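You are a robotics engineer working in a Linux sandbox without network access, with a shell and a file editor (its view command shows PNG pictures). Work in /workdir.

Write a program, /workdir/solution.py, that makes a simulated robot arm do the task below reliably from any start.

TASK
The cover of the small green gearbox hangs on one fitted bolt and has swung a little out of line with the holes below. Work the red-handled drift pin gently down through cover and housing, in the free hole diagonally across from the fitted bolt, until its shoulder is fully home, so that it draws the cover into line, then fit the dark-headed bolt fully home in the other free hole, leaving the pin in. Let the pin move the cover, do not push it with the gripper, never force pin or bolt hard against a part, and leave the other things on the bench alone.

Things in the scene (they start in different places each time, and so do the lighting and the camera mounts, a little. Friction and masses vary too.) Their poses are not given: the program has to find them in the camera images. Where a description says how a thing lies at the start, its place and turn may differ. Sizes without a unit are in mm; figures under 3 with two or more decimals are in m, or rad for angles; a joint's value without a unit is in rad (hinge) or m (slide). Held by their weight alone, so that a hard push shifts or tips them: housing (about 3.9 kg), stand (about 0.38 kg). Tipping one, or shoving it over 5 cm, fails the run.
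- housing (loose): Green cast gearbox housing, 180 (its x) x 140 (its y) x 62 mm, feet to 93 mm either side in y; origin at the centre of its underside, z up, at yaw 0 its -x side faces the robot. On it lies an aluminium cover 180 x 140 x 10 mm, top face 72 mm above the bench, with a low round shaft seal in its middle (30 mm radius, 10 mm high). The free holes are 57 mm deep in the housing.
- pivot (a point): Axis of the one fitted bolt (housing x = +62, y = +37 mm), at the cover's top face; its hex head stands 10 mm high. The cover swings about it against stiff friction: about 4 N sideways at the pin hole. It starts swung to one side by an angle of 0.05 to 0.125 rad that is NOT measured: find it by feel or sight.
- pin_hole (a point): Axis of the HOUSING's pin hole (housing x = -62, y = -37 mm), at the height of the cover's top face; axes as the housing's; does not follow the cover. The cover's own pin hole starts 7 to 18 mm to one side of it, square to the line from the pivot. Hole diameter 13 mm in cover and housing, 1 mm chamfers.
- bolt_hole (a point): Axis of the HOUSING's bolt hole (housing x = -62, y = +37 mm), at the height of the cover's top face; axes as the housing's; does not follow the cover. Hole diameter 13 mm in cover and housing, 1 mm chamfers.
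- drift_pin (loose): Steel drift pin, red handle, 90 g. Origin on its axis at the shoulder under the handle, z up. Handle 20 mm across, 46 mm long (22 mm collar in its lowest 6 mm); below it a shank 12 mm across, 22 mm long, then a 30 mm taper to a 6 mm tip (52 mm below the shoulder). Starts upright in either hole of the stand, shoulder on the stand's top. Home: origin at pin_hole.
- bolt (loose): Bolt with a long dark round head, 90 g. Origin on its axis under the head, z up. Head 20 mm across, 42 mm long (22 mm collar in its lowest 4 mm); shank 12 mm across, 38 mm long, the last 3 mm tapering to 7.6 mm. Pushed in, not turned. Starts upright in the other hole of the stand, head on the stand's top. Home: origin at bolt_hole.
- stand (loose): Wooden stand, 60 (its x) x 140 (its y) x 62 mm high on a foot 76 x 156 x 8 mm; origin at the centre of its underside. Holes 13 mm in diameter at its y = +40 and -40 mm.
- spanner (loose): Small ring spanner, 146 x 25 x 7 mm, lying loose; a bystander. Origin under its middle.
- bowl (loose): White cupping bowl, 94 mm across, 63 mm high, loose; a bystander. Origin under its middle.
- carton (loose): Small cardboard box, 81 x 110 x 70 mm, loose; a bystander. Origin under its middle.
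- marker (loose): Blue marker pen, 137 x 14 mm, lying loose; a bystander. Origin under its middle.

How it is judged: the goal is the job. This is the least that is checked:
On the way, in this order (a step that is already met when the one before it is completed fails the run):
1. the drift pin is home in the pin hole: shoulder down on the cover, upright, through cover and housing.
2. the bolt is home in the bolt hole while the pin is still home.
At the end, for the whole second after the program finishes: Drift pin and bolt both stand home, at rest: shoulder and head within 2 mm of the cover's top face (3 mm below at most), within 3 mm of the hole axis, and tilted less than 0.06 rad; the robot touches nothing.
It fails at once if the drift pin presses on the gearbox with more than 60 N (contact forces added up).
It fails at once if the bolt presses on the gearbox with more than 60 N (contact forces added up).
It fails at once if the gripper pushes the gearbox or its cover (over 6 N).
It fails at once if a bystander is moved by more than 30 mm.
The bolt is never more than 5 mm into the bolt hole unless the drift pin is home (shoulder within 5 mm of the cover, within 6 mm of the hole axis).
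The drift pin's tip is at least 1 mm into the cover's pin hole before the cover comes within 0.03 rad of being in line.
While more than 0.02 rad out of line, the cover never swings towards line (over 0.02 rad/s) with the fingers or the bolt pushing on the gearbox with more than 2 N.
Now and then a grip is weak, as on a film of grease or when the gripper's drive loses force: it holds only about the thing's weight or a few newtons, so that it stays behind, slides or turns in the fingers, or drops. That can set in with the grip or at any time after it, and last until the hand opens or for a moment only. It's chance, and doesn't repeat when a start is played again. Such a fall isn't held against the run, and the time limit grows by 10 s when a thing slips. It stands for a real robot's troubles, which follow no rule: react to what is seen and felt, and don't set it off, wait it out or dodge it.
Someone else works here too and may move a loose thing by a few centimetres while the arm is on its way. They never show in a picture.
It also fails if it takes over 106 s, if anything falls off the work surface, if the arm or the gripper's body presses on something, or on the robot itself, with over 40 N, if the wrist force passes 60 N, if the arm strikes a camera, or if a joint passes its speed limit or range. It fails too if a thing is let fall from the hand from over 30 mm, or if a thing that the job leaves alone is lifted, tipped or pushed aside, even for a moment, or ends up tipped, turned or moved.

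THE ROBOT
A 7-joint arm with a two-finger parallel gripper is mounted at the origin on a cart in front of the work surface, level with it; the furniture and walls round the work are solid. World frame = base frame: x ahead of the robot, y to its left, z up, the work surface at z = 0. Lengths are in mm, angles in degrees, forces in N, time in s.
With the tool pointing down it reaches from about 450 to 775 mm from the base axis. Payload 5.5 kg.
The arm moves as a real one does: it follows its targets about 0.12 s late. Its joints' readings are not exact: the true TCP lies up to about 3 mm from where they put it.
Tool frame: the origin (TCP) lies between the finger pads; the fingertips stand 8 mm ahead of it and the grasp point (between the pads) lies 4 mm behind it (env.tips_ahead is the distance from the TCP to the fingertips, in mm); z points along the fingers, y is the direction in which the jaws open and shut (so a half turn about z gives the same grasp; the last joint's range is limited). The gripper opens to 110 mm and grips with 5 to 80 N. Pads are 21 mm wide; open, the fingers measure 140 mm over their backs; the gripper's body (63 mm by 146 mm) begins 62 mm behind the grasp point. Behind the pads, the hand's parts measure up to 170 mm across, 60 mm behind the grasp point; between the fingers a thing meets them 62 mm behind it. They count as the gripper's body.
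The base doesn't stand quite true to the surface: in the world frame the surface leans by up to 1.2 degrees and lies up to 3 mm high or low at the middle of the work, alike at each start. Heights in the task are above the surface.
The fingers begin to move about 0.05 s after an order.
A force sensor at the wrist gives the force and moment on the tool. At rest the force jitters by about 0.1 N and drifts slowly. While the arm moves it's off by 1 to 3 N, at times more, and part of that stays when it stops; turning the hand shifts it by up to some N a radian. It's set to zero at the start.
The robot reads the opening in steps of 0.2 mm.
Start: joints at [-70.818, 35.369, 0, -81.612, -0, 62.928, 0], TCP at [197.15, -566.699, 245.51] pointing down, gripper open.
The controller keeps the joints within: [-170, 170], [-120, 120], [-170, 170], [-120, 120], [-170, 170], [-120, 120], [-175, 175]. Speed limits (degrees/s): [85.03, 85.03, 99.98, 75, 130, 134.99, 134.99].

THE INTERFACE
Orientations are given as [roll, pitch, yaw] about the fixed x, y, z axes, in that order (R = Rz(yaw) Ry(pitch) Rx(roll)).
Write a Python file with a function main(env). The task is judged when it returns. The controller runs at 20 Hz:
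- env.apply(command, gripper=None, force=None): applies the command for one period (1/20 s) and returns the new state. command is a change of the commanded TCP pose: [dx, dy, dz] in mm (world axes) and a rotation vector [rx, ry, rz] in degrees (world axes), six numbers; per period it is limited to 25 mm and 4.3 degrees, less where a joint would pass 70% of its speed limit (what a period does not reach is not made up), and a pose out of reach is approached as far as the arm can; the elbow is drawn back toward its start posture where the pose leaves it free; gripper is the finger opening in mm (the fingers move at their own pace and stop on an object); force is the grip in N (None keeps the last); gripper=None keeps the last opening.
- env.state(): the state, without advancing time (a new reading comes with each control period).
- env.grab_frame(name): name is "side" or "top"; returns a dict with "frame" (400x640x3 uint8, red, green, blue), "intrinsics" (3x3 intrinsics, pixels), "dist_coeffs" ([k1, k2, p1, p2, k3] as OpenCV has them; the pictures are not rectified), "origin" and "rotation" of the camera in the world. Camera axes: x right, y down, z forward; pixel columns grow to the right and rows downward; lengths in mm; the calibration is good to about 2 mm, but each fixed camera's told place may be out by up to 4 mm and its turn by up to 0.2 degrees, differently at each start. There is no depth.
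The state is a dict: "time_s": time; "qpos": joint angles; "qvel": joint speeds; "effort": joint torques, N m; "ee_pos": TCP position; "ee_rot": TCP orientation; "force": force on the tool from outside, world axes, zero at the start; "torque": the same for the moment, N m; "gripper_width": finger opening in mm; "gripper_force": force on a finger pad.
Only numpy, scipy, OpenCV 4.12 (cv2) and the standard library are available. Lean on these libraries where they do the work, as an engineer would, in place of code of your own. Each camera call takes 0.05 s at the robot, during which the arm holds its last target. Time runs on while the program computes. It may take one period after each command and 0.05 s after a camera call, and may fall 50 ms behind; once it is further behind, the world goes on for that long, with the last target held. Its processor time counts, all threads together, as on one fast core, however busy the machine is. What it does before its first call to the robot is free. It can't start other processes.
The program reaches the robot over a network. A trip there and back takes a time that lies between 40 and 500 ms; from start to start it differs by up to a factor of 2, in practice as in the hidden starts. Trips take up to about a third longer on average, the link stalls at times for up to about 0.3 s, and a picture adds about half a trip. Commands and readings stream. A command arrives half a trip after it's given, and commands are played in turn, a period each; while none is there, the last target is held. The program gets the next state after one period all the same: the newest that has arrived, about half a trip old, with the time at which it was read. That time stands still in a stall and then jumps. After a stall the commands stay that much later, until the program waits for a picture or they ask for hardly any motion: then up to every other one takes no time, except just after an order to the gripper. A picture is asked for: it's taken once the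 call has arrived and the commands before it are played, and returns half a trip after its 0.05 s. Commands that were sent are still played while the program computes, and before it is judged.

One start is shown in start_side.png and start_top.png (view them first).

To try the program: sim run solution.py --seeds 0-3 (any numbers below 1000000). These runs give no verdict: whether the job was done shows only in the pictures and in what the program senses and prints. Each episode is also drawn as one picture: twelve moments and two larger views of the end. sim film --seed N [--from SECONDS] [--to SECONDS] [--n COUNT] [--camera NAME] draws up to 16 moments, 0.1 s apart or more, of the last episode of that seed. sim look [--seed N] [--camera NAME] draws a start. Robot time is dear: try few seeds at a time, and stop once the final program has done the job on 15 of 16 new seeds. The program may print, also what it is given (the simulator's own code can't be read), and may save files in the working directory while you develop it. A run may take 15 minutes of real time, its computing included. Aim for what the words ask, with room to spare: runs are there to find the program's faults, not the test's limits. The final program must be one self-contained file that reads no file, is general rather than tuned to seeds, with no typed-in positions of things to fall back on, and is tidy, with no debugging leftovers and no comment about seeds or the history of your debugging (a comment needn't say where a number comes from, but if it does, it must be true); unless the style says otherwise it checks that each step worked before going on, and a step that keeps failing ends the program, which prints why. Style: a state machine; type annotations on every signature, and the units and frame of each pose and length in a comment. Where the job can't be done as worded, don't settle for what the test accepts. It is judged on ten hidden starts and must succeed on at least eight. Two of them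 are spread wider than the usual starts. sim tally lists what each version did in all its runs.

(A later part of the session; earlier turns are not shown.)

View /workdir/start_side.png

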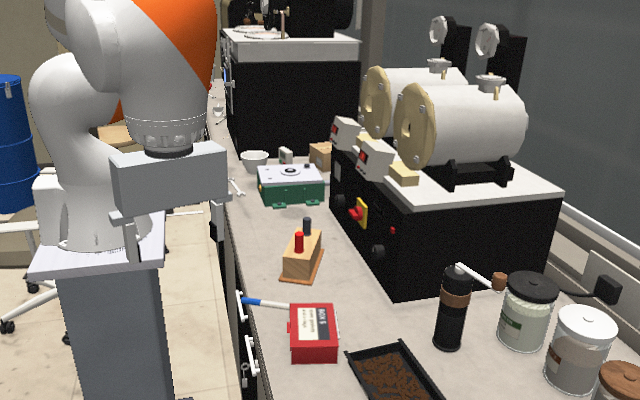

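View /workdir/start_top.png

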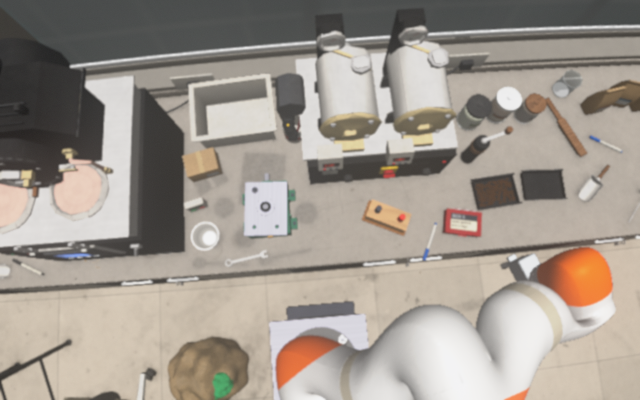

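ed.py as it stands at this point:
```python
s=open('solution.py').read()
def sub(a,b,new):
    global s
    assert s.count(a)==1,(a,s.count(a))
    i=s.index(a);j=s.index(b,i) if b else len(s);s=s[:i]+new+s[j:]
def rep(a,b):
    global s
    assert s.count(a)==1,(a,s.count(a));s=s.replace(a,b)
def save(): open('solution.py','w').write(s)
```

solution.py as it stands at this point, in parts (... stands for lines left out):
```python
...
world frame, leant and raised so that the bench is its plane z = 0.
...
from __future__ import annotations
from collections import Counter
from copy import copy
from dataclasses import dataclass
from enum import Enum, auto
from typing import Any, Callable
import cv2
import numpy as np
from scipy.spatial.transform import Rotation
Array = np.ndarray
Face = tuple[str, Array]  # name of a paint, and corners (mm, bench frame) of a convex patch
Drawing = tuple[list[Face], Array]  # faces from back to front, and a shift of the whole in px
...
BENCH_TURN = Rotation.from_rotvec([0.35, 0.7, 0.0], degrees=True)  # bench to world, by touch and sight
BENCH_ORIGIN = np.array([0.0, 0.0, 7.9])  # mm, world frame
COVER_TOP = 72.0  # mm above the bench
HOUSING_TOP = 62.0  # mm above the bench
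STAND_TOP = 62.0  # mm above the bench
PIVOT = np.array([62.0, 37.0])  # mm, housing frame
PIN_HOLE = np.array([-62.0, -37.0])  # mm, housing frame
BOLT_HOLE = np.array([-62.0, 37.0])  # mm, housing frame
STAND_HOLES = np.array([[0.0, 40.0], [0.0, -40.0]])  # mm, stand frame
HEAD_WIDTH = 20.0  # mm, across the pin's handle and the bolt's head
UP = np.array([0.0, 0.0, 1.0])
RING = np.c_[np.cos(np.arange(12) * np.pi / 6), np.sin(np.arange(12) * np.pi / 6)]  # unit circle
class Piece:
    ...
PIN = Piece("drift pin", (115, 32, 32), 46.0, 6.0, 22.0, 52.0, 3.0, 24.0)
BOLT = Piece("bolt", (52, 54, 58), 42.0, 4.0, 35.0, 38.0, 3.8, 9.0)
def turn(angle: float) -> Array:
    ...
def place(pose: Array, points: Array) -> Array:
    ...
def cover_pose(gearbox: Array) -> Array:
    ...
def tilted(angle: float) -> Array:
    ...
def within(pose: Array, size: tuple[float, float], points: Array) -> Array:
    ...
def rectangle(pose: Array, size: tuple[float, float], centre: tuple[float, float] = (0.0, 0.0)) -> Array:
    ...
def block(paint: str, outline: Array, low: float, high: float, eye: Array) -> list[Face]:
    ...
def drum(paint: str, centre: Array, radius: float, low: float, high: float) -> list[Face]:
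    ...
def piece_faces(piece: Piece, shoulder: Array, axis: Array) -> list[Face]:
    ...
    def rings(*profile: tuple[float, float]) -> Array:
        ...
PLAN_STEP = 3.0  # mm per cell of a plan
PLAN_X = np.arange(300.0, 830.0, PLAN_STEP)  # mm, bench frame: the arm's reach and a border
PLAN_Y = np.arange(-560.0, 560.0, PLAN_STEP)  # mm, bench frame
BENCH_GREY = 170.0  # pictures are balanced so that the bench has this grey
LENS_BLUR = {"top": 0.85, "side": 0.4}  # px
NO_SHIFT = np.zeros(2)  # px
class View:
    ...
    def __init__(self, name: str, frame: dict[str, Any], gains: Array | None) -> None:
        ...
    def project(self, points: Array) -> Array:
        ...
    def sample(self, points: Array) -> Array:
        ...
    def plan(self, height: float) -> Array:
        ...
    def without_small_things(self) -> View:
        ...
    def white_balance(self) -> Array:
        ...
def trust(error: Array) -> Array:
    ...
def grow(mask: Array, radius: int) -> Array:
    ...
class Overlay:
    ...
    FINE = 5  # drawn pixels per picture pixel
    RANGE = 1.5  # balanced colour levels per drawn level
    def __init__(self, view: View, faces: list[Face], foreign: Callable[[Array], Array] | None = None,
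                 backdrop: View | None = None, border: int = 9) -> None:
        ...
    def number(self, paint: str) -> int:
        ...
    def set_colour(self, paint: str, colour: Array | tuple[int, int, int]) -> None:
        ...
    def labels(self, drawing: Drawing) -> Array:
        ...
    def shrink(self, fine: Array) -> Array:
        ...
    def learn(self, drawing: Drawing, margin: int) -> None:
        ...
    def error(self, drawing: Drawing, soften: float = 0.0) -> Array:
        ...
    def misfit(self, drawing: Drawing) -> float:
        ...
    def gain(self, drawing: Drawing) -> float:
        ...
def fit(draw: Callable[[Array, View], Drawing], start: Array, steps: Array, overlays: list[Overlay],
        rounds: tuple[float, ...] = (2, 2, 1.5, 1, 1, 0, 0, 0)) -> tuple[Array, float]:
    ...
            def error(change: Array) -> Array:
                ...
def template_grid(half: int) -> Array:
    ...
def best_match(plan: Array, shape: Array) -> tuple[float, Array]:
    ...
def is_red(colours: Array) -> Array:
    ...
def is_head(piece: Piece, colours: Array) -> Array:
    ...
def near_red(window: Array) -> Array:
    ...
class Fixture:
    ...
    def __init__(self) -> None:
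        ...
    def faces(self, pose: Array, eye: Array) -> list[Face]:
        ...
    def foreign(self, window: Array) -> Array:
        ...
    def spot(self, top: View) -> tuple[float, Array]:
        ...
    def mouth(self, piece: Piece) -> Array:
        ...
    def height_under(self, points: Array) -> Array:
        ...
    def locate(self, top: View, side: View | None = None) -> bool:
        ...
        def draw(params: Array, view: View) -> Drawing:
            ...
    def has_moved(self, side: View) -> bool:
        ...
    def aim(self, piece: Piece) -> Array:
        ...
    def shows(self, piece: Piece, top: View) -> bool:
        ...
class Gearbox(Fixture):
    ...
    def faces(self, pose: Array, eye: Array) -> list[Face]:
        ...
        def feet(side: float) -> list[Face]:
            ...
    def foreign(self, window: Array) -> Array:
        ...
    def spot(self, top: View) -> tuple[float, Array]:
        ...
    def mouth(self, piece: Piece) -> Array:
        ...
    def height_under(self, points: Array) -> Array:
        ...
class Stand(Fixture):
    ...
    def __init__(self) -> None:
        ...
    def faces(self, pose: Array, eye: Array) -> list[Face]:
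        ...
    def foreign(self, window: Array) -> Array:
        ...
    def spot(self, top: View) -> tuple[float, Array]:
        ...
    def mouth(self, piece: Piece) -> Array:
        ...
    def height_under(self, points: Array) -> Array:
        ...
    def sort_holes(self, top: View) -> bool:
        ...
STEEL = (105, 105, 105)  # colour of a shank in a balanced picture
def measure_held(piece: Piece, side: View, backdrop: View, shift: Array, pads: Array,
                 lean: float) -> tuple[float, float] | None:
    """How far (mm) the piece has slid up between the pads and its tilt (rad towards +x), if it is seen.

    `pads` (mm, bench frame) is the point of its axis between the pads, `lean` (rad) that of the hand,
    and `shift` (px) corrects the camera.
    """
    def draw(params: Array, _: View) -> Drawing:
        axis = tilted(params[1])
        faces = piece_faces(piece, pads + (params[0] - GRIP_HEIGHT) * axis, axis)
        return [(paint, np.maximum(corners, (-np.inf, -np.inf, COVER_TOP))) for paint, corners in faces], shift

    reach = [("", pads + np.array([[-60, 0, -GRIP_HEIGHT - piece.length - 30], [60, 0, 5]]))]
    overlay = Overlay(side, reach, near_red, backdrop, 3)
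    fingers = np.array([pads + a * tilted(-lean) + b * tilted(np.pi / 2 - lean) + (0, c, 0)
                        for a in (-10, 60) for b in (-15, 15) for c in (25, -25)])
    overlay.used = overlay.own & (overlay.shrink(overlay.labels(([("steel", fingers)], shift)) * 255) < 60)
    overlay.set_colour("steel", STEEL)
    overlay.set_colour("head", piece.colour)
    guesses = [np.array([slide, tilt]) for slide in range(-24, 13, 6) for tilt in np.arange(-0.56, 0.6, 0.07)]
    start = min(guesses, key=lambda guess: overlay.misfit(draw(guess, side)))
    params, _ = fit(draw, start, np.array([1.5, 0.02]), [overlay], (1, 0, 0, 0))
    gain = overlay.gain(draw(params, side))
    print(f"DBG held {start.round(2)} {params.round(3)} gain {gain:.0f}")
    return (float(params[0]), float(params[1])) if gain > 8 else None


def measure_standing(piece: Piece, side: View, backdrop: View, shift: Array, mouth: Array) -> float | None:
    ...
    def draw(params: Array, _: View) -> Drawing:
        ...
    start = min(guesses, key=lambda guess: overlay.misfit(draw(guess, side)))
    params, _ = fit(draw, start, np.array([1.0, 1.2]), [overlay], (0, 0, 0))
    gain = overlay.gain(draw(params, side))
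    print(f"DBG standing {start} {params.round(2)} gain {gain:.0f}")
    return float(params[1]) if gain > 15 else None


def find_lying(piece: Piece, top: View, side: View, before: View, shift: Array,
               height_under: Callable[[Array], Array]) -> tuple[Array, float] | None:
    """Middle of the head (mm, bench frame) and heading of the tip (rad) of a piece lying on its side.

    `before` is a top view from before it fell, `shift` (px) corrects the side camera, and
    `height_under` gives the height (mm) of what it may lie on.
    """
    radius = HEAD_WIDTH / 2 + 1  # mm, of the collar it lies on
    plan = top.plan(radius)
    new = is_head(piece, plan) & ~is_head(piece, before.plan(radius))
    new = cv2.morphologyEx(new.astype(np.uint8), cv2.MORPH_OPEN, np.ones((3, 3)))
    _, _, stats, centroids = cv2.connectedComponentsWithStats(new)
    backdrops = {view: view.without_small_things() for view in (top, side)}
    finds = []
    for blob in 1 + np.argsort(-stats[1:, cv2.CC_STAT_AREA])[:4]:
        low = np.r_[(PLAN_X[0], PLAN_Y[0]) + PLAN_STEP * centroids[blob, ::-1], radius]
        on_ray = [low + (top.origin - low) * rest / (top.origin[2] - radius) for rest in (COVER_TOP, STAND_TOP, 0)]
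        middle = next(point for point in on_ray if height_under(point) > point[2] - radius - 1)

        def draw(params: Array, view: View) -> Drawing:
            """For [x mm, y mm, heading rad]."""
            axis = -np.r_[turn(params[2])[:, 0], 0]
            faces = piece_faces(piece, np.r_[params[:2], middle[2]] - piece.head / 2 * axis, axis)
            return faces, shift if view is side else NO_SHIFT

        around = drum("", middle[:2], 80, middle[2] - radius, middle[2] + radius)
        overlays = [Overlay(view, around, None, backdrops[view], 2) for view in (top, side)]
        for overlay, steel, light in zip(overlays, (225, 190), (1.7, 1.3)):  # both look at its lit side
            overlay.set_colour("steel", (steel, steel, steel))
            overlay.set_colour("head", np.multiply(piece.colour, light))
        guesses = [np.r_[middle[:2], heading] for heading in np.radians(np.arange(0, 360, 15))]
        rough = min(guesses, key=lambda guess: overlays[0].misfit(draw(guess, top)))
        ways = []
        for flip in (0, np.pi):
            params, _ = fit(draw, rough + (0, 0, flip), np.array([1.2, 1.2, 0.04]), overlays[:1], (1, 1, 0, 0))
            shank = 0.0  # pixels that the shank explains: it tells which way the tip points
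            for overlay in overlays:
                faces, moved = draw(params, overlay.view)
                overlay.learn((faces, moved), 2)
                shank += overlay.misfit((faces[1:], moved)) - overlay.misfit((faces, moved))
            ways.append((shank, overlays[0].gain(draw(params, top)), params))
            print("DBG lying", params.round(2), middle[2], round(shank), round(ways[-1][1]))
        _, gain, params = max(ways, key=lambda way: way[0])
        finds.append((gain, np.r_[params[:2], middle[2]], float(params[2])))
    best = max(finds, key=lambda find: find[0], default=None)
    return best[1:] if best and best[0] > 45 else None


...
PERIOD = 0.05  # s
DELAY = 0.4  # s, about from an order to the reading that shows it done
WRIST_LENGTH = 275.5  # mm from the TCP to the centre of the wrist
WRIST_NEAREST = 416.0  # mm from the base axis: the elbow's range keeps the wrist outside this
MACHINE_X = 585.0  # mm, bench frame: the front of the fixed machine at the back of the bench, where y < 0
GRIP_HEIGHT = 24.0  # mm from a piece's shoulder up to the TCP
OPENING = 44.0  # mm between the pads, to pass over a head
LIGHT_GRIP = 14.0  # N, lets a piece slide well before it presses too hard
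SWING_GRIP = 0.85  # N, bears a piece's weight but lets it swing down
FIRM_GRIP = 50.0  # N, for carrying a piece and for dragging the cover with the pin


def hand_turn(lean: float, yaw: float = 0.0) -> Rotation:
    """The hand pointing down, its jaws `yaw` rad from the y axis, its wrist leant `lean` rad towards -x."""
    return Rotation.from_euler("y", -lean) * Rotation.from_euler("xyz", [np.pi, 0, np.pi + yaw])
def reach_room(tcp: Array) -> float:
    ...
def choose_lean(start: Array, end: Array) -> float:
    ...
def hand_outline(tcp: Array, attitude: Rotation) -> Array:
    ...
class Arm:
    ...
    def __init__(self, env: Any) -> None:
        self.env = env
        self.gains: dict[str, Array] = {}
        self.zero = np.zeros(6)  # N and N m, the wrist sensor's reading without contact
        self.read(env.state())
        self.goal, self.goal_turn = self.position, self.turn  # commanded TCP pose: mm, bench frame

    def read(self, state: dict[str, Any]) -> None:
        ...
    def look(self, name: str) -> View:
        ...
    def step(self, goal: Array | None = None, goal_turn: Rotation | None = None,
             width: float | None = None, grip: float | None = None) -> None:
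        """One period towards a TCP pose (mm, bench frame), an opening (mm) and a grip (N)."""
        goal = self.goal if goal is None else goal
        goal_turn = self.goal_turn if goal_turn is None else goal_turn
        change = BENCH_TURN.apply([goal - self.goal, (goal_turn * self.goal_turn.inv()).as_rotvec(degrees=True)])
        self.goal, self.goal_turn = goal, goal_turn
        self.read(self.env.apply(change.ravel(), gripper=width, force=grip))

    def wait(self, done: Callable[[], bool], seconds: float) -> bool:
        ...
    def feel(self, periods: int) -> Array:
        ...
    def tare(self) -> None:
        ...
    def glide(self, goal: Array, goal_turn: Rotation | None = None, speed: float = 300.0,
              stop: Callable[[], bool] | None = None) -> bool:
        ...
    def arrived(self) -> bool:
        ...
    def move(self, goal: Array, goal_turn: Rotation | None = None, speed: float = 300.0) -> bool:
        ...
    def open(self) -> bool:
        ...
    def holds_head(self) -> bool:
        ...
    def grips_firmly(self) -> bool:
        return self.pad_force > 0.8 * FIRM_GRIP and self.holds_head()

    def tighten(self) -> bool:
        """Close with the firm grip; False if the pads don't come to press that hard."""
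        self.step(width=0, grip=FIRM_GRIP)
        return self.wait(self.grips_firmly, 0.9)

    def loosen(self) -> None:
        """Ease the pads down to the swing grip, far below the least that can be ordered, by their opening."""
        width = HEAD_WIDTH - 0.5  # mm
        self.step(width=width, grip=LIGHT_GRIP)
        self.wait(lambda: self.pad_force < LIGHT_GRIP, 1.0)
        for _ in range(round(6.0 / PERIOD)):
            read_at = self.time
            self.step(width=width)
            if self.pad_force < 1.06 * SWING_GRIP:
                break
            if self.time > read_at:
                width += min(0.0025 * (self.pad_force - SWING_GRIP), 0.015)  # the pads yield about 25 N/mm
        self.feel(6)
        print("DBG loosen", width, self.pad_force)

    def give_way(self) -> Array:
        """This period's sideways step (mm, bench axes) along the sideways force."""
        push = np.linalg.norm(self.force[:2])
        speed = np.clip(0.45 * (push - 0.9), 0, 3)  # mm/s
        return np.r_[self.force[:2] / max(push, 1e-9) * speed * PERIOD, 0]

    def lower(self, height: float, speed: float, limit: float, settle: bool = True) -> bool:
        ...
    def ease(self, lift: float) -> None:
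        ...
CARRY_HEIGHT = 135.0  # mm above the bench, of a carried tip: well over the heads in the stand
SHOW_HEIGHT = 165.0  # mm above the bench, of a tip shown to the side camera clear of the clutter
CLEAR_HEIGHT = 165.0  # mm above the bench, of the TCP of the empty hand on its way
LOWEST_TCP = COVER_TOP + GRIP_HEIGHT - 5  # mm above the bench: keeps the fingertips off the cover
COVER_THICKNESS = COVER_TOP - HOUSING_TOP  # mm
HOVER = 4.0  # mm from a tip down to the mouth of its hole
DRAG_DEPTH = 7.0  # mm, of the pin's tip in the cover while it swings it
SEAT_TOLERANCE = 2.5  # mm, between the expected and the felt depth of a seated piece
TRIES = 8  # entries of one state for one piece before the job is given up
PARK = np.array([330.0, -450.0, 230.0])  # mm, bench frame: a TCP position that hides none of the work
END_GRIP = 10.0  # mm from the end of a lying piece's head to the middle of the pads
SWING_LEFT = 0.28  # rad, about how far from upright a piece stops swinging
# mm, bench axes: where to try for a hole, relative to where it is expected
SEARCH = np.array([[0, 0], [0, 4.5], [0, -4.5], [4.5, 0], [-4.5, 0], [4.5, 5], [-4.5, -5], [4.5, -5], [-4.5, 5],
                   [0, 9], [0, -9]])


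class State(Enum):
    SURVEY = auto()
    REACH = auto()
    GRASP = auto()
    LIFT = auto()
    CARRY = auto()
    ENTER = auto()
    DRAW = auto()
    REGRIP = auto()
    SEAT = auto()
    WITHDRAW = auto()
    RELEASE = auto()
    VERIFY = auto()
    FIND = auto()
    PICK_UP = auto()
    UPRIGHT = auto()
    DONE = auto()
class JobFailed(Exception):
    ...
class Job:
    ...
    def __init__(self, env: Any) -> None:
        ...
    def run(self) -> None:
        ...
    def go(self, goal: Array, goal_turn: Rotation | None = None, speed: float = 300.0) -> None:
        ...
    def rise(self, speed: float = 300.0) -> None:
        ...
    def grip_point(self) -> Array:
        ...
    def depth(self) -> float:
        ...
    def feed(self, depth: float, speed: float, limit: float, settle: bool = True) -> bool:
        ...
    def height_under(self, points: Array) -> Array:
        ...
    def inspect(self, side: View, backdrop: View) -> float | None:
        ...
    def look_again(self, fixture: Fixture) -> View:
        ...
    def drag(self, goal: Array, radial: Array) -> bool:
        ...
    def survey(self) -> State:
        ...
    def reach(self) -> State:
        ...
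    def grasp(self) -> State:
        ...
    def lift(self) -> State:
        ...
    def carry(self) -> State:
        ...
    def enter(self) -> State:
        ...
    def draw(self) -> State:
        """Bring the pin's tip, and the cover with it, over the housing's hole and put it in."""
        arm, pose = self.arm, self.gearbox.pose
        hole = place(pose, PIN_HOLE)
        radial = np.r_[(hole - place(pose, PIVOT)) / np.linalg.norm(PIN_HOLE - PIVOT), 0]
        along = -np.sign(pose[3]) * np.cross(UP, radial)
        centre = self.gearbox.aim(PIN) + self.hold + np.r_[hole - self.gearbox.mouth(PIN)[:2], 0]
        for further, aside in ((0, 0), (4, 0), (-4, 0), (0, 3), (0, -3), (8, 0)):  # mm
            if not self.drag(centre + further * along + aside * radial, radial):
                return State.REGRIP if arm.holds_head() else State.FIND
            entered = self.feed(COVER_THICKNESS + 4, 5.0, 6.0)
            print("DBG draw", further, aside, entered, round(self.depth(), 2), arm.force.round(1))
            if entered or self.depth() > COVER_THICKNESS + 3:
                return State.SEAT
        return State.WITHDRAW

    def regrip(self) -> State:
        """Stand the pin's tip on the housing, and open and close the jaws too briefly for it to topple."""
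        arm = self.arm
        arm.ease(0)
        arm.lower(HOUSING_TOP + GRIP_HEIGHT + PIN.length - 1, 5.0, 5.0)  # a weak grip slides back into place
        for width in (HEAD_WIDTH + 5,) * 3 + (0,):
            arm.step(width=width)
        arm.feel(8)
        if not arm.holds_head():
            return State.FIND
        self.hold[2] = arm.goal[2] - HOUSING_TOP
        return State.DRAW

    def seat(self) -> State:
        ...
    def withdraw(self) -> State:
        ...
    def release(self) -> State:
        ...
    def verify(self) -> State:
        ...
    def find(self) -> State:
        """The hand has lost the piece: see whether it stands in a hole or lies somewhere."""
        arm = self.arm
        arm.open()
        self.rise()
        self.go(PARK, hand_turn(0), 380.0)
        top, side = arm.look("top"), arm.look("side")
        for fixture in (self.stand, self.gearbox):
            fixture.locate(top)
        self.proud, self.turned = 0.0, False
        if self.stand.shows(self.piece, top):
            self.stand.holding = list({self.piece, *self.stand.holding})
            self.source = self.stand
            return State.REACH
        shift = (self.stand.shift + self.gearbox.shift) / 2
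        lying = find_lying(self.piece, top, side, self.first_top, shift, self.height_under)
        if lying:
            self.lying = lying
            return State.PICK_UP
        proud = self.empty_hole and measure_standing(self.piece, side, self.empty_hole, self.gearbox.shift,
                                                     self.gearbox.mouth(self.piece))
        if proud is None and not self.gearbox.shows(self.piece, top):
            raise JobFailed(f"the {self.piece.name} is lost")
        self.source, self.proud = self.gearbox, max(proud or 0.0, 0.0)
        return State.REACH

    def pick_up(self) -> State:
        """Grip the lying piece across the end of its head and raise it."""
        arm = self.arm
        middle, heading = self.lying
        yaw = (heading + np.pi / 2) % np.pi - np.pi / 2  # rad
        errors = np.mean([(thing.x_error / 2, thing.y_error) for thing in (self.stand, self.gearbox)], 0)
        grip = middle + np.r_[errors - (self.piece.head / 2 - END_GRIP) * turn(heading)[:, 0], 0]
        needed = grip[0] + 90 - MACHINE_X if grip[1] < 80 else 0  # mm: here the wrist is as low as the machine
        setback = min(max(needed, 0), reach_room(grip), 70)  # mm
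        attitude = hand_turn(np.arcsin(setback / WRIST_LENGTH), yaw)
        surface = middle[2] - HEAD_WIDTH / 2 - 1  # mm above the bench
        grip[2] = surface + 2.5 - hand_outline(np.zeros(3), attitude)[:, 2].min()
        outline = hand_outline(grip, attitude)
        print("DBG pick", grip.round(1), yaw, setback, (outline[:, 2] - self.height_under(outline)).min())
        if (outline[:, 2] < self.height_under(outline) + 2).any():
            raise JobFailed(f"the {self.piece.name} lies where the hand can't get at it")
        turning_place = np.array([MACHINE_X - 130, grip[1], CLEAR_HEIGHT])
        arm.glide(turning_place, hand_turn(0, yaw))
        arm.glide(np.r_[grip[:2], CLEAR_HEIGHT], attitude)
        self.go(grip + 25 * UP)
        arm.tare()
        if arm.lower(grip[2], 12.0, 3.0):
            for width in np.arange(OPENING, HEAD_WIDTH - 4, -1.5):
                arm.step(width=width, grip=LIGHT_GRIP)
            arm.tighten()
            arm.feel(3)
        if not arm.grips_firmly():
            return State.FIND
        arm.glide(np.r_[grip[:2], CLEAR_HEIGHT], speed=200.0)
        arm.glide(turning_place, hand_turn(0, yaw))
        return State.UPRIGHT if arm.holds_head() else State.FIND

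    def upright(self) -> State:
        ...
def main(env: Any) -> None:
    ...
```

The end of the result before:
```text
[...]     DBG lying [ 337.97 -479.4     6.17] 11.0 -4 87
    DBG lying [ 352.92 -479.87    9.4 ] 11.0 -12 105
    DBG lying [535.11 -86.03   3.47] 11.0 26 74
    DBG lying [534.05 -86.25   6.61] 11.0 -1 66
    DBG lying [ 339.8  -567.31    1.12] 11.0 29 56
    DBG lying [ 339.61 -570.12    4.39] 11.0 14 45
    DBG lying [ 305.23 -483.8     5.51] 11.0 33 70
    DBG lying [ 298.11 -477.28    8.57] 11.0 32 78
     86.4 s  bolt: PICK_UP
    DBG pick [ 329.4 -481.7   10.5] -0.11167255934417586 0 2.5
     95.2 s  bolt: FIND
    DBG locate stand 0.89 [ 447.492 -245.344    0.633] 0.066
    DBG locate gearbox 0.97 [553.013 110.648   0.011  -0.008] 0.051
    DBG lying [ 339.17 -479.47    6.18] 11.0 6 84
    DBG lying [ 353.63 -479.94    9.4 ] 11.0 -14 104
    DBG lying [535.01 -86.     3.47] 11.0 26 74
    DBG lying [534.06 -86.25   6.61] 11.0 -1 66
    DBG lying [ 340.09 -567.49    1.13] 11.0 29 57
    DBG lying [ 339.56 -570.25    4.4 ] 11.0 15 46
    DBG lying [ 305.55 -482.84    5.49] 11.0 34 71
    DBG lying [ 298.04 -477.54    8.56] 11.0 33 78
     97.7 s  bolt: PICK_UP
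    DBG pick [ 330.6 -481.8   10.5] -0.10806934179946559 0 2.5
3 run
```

```bash
cd /workdir; python3 - <<'E'
import pickle,numpy as np
np.set_printoptions(suppress=True,linewidth=170,precision=3)
for r,a,b in(('25652586',30,33.2),('25652586',50,53),('26445838',67,70)):
    L=pickle.load(open(f'runs/{r}.pkl','rb'))['log']
    M=L[(L[:,0]>a)&(L[:,0]<b)];print(r);print(M[:,13]);print(M[:,16])
E
sim film --seed 3 --from 63 --to 70.5 --n 16 --camera side
```

```text
25652586
[ 0.     0.     0.     0.     0.     0.     0.     0.     0.    19.5   19.5   19.5   19.5   19.5   19.5   19.5   19.5   19.5   19.5   19.511 19.522 19.532 19.542 19.552
 19.562 19.572 19.582 19.592 19.602 19.612 19.621 19.63  19.638 19.646 19.654 19.662 19.669 19.676 19.682 19.688 19.694 19.699 19.704 19.709 19.714 19.718 19.722 19.726
 19.729 19.731 19.732 19.732 19.732 19.732 19.732 19.732 19.732 19.732  0.     0.     0.     0.     0.     0.   ]
[49.873 49.874 49.874 49.874 49.874 49.874 49.874 49.874 49.874 49.874 49.874 49.874 49.874 49.874 49.874 49.874 49.874  7.493  5.449  4.977  4.908  4.888  4.883  4.881
  4.881  4.881  4.881  4.808  4.668  4.498  4.334  4.263  4.119  4.02   3.78   3.748  3.607  3.35   3.239  3.139  3.022  2.966  2.857  2.646  2.484  2.399  2.317  2.146
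  1.605  1.422  1.422  0.     0.     0.     0.     0.     0.     0.     0.     0.     0.     0.     0.     0.   ]
25652586
[ 0.     0.     0.     0.     0.     0.     0.     0.     0.     0.     0.     0.     0.     0.     0.     0.     0.    19.5   19.5   19.5   19.5   19.5   19.5   19.515
 19.53  19.545 19.559 19.574 19.588 19.602 19.615 19.627 19.639 19.65  19.66  19.67  19.68  19.688 19.696 19.704 19.711 19.717 19.721 19.725 19.728 19.732 19.735 19.737
 19.74  19.742 19.743 19.743 19.743 19.743 19.743 19.743 19.743  0.     0.     0.   ]
[49.939 49.939 49.939 49.94  49.94  49.94  49.94  49.94  49.94  49.94  49.94  49.941 49.941 49.941 49.941 49.941 49.941 49.941 49.941 49.941 49.941 13.974 13.975  7.241
  6.781  6.615  6.605  6.602  6.361  6.099  5.811  5.489  5.217  4.948  4.871  4.625  4.277  4.072  3.851  3.678  3.3    2.451  2.401  2.329  2.15   2.035  1.943  1.865
  1.758  1.319  0.115  0.305  0.     0.     0.     0.     0.     0.     0.     0.   ]
26445838
[ 0.     0.     0.     0.     0.     0.     0.     0.     0.     0.     0.     0.     0.     0.     0.     0.     0.     0.    19.5   19.5   19.5   19.5   19.5   19.5
 19.5   19.5   19.515 19.53  19.545 19.56  19.575 19.59  19.605 19.62  19.635 19.65  19.664 19.677 19.69  19.701 19.713 19.723 19.733 19.742 19.751 19.759 19.767 19.774
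 19.776 19.779 19.779 19.779 19.779 19.779 19.779 19.779 19.779 19.779  0.   ]
[49.789 49.789 49.79  49.79  49.79  49.79  49.79  49.791 49.791 49.791 49.791 49.791 49.791 49.792 49.792 49.791 49.792 49.792 49.792 49.792 49.792 49.791 49.792 49.792
 13.967 10.497  7.664  7.434  7.357  7.345  7.343  7.343  7.264  7.087  6.795  6.502  6.126  5.841  5.562  5.287  5.114  4.756  4.616  4.328  4.046  3.844  3.657  2.012
  1.687  1.005  0.972  0.765  0.     0.     0.     0.     0.     0.     0.   ]
picture: /workdir/pics/part_0_3.png
```

View /workdir/pics/part_0_3.png

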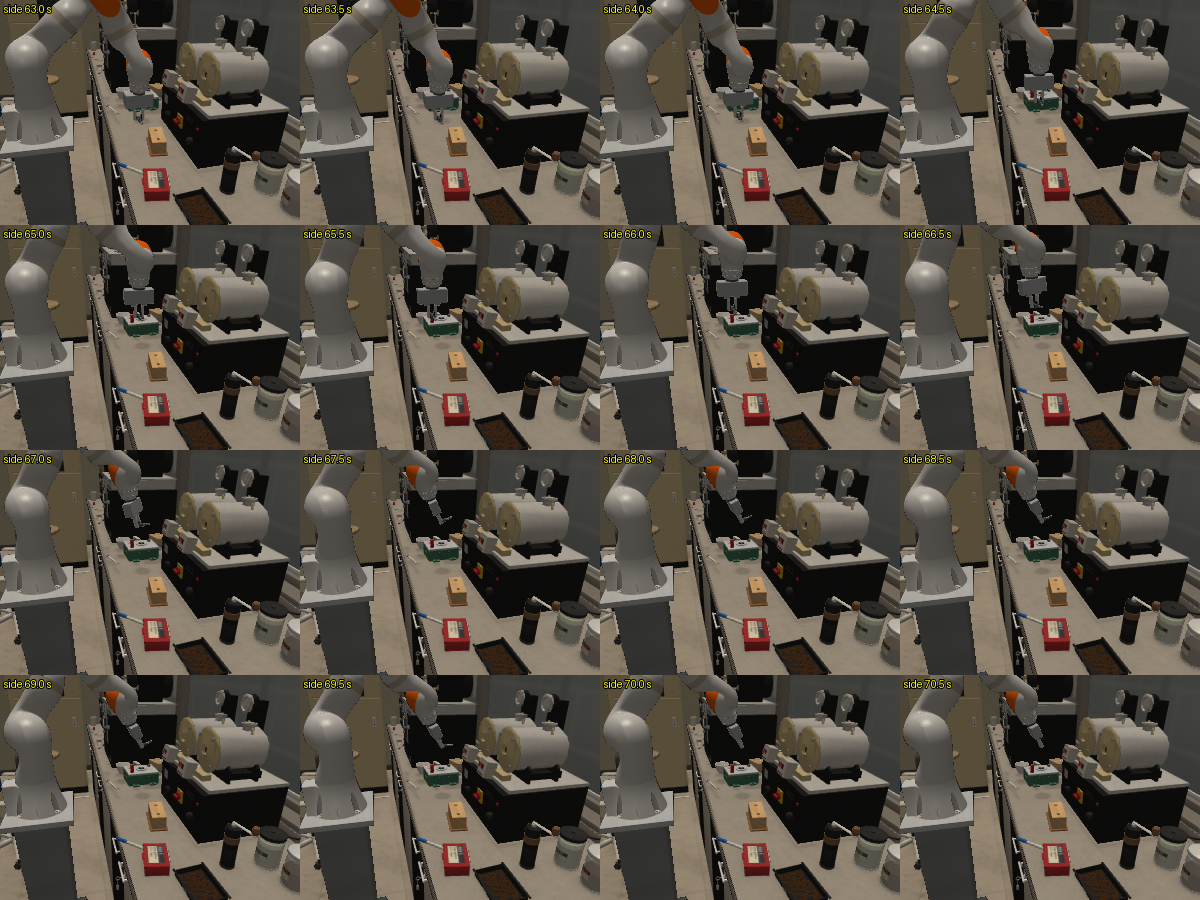

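```bash
cd /workdir; python3 - <<'E'
from ed import *
rep("SWING_GRIP = 0.85","SWING_GRIP = 1.2")
sub("    def loosen(","    def give_way(",'''    def loosen(self) -> None:
        """From now on keep the pads at the swing grip, far below the least that can be ordered."""
        self.step(width=HEAD_WIDTH - 0.5, grip=LIGHT_GRIP)
        self.wait(lambda: self.pad_force < 0.8 * LIGHT_GRIP, 1.0)
        self.pinch = HEAD_WIDTH - 0.5
        self.wait(lambda: self.pad_force < 1.2 * SWING_GRIP, 5.0)

''')
rep('''        self.read(self.env.apply(change.ravel(), gripper=width, force=grip))
''','''        if width is not None:
            self.pinch = None
        read_at = self.time
        self.read(self.env.apply(change.ravel(), gripper=width if self.pinch is None else self.pinch, force=grip))
        if self.pinch is not None and self.time > read_at:
            self.pinch += min(0.0025 * (self.pad_force - SWING_GRIP), 0.015)  # the pads yield about 25 N/mm
''')
rep('''        self.read(env.state())
''','''        self.pinch: float | None = None  # mm, the opening while it is steered to give the swing grip
        self.read(env.state())
''')
rep("END_GRIP = 10.0","END_GRIP = 3.0");rep("SWING_LEFT = 0.28","SWING_LEFT = 0.35")
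rep("side: View, before: View, shift: Array,","side: View, before: View, shift: Array, lane: tuple[float, float],")
rep('''    `before` is a top view from before it fell, `shift` (px) corrects the side camera, and
    `height_under` gives the height (mm) of what it may lie on.''','''    `before` is a top view from before it fell, `shift` (px) corrects the side camera, `lane` is the
    range of y (mm, bench frame) to search, and `height_under` gives the height (mm) of what it may lie on.''')
rep("& ~is_head(piece, before.plan(radius))","& ~is_head(piece, before.plan(radius)) & (PLAN_Y > lane[0]) & (PLAN_Y < lane[1])")
rep('''        lying = find_lying(self.piece, top, side, self.first_top, shift, self.height_under)''','''        lane = (max(self.stand.pose[1] - 90, PARK[1] + 40), self.gearbox.pose[1] + 80)  # free of other things
        lying = find_lying(self.piece, top, side, self.first_top, shift, lane, self.height_under)''')
sub("        self.go(grip + 25 * UP)","def main(",'''        self.go(grip + 14 * UP)
        arm.tare()
        if not arm.lower(grip[2], 9.0, 3.0):
            return State.FIND
        for _ in range(3):
            for width in np.arange(OPENING - 6, HEAD_WIDTH - 4, -1.5):
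                arm.step(width=width, grip=LIGHT_GRIP)
            arm.tighten()
            arm.feel(3)
            if arm.grips_firmly():
                return State.UPRIGHT
            arm.open()
        return State.FIND

    def upright(self) -> State:
        """Lift the head in a grip so loose that the piece swings tip down, and take it over the gearbox."""
        arm = self.arm
        self.hold = np.array([0, 0, self.piece.head - END_GRIP + self.piece.length])
        arm.loosen()
        arm.glide(arm.goal + self.hold, speed=60.0)
        print("DBG up", arm.pinch, arm.pad_force)
        self.rise(200.0)
        if arm.pad_force == 0:
            return State.FIND
        arm.glide(np.r_[MACHINE_X - 130, arm.goal[1:]], speed=200.0)
        hole = self.gearbox.aim(self.piece)
        self.lean = min(choose_lean(hole, hole), 0.1)
        # Leaning towards the tip by the angle that it stops short of upright leaves the usual grip.
        lean = self.lean + np.sign(np.cos(self.lying[1])) * SWING_LEFT
        x = hole[0] + WRIST_LENGTH * (np.sin(lean) - np.sin(self.lean))  # the wrist stays where it can reach
        self.go(np.array([x, hole[1], arm.goal[2]]), hand_turn(lean), 200.0)
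        print("DBG up2", arm.pinch, arm.pad_force)
        arm.tighten()
        self.turned = True
        return State.CARRY if arm.holds_head() else State.FIND


''')
rep('''        turning_place = np.array([MACHINE_X - 130, grip[1], CLEAR_HEIGHT])
        arm.glide(turning_place, hand_turn(0, yaw))''','''        arm.glide(np.array([MACHINE_X - 130, grip[1], CLEAR_HEIGHT]), hand_turn(0, yaw), 380.0)''')
rep('''        """Grip the lying piece across the end of its head and raise it."""''','''        """Grip the lying piece across the end of its head."""''')
rep('''        arm.lower(HOUSING_TOP + GRIP_HEIGHT + PIN.length - 1, 5.0, 5.0)  # a weak grip slides back into place
''','''        arm.step(grip=LEAST_GRIP)
        arm.feel(5)
        arm.lower(HOUSING_TOP + GRIP_HEIGHT + PIN.length - 1, 8.0, 20.0)  # the pads slide back into place
''')
rep('''        for width in (HEAD_WIDTH + 5,) * 3 + (0,):
            arm.step(width=width)''','''        for width in (HEAD_WIDTH + 5,) * 3 + (0,):
            arm.step(width=width, grip=LIGHT_GRIP)''')
rep("LIGHT_GRIP = 14.0","LEAST_GRIP = 5.0  # N, the least that can be ordered\nLIGHT_GRIP = 14.0")
rep('''        hole = place(pose, PIN_HOLE)
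''','''        if self.hold[2] > GRIP_HEIGHT + PIN.length + 10:  # too little of the handle is between the pads
            return State.REGRIP
        hole = place(pose, PIN_HOLE)
''')
rep("range(-24, 13, 6)","range(-30, 13, 6)")
rep("-GRIP_HEIGHT - piece.length - 30]","-GRIP_HEIGHT - piece.length - 35]")
save()
E
(cat solution.py; echo "DROP_RANGE=(.3,.6)"; cat drop.py harness.py) > dev.py; sim run dev.py --seeds 3-4 | grep -vE "DBG (shows|moved|closed|touch|locate|standing)|drawn"
```

```text
seed 3: stopped at 106.01 s: out of time (106.01 s, 2.82 s of it while the program computed)
  peaks (forces smoothed over 0.04 s; joint_speed as a share of its limit): {'wrist_N': 17.28, 'joint_speed': 0.7}; upsets: ['housing was moved 25 mm at 11.6 s']
  printed:
    run id 56182627
      0.0 s  drift pin: SURVEY
      0.0 s  drift pin: REACH
      6.2 s  drift pin: GRASP
      9.0 s  drift pin: LIFT
     10.4 s  drift pin: CARRY
    DBG held [ 0.   -0.07] [-1.568 -0.03 ] gain 51
    DBG hold [-1.61 -0.   76.  ] 49.99731173738837
     14.0 s  drift pin: ENTER
             looking for the gearbox again
     16.8 s  drift pin: CARRY
    DBG held [0. 0.] [-1.188 -0.013] gain 51
    DBG hold [-2.05 -0.   76.  ] 49.99729357659817
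     20.4 s  drift pin: ENTER
    DBG held [0. 0.] [-0.732  0.003] gain 44
    DBG enter [0. 0.] True 6.26 [0.4 0.  0.1]
     23.3 s  drift pin: DRAW
    DBG drag [  8.2 -14.    0. ] [-1.2  3.8  0.4] 50.04249520231525
    DBG draw 0 0 True 13.3 [-0.7  2.1  1.1]
     27.0 s  drift pin: SEAT
    DBG seat False 52.09 [-1.9 -1.5 12.5] 19.602 14.00035958737135
     31.9 s  drift pin: RELEASE
    DBG seated at [ -0.17   2.5  -51.72] [ 1.2  0.1 -0.8] [486. 178.  72.] [ 510. -218.   62.]
     33.5 s  drift pin: VERIFY
     33.5 s  bolt: REACH
     39.1 s  bolt: GRASP
     40.9 s  bolt: LIFT
     42.2 s  bolt: CARRY
    TEST dropped at [491. -20. 212.]
     43.6 s  bolt: FIND
    DBG lying [489.34  23.89   4.71] 11.0 14 74
    DBG lying [489.41  23.52   7.87] 11.0 3 68
    DBG lying [450.88 246.99   1.02] 11.0 26 29
    DBG lying [452.8  245.73   4.82] 11.0 15 23
    DBG lying [452.96 198.37   5.49] 11.0 31 36
    DBG lying [456.83 193.58   7.86] 11.0 15 22
    DBG lying [557.15 146.1    2.79] 11.0 16 7
    DBG lying [556.87 144.65   6.19] 11.0 25 26
     46.5 s  bolt: PICK_UP
    DBG pick [490.3  44.9  10.5] 1.5673278407036495 0 2.5
     54.1 s  bolt: UPRIGHT
    DBG up 19.866087711709383 0.0
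     62.3 s  bolt: FIND
    DBG lying [487.59  31.26   4.72] 11.0 12 72
    DBG lying [487.93  30.56   7.88] 11.0 9 65
    DBG lying [450.97 246.94   1.03] 11.0 26 30
    DBG lying [452.94 245.92   4.83] 11.0 15 23
    DBG lying [453.63 198.83   5.48] 11.0 32 37
    DBG lying [456.84 194.31   7.86] 11.0 15 23
    DBG lying [558.05 146.26   2.81] 11.0 17 6
    DBG lying [557.19 144.75   6.19] 11.0 25 26
     65.2 s  bolt: PICK_UP
    DBG pick [488.3  52.2  10.5] -1.5600802591776377 0 2.5
     76.8 s  bolt: UPRIGHT
    DBG up 19.832580261907903 0.0
     84.8 s  bolt: FIND
    DBG lying [486.04  34.65   4.7 ] 11.0 11 68
    DBG lying [486.38  34.09   7.88] 11.0 9 62
    DBG lying [450.64 247.9    1.01] 11.0 26 29
    DBG lying [452.79 245.44   4.82] 11.0 15 23
    DBG lying [453.75 198.15   5.48] 11.0 32 36
    DBG lying [456.63 194.44   7.87] 11.0 14 22
    DBG lying [557.3  146.16   2.8 ] 11.0 16 7
    DBG lying [557.03 144.72   6.19] 11.0 25 26
     91.2 s  bolt: PICK_UP
    DBG pick [487.2  55.6  10.5] 1.5564081197070312 0 2.5
     99.9 s  bolt: UPRIGHT
seed 4: ran (43.97 s, 1.66 s of it while the program computed)
  peaks (forces smoothed over 0.04 s; joint_speed as a share of its limit): {'wrist_N': 22.37, 'joint_speed': 0.47}
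  printed:
    run id 55861741
      0.0 s  drift pin: SURVEY
      0.0 s  drift pin: REACH
      6.6 s  drift pin: GRASP
      9.2 s  drift pin: LIFT
     10.7 s  drift pin: CARRY
    DBG held [0. 0.] [-0.63   0.001] gain 63
    DBG hold [-2.87  0.   76.  ] 49.98923119157553
     14.3 s  drift pin: ENTER
    DBG held [0. 0.] [0.301 0.011] gain 38
    DBG enter [0. 0.] True 6.33 [-0.1  0.2 -0.1]
     17.5 s  drift pin: DRAW
    DBG drag [ 5.1 -9.1  0. ] [-0.7  4.   0.4] 50.05373408268497
    DBG draw 0 0 True 13.34 [-0.2  2.   1. ]
     20.7 s  drift pin: SEAT
    DBG seat False 52.27 [-1.5 -0.2 12. ] 19.602 13.991570777725428
     26.0 s  drift pin: RELEASE
    DBG seated at [  0.31   2.66 -51.92] [ 0.9  0.3 -1.1] [491.  73.  72.] [ 472. -278.   62.]
     27.7 s  drift pin: VERIFY
     27.7 s  bolt: REACH
     32.6 s  bolt: GRASP
     35.0 s  bolt: LIFT
     36.3 s  bolt: CARRY
    TEST dropped at [469.  17. 216.]
     37.7 s  bolt: FIND
    DBG lying [ 574.96 -117.05    0.49] 11.0 13 55
    DBG lying [ 575.33 -116.73    3.64] 11.0 18 54
    DBG lying [465.54  66.68   1.22] 11.0 14 15
    DBG lying [464.65  71.79   4.85] 11.0 2 10
     41.4 s  bolt: PICK_UP
    DBG pick [ 593.5 -111.7   17.2] 0.49987687210202125 70 -inf
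    Stopped: the bolt lies where the hand can't get at it.
2 run
```

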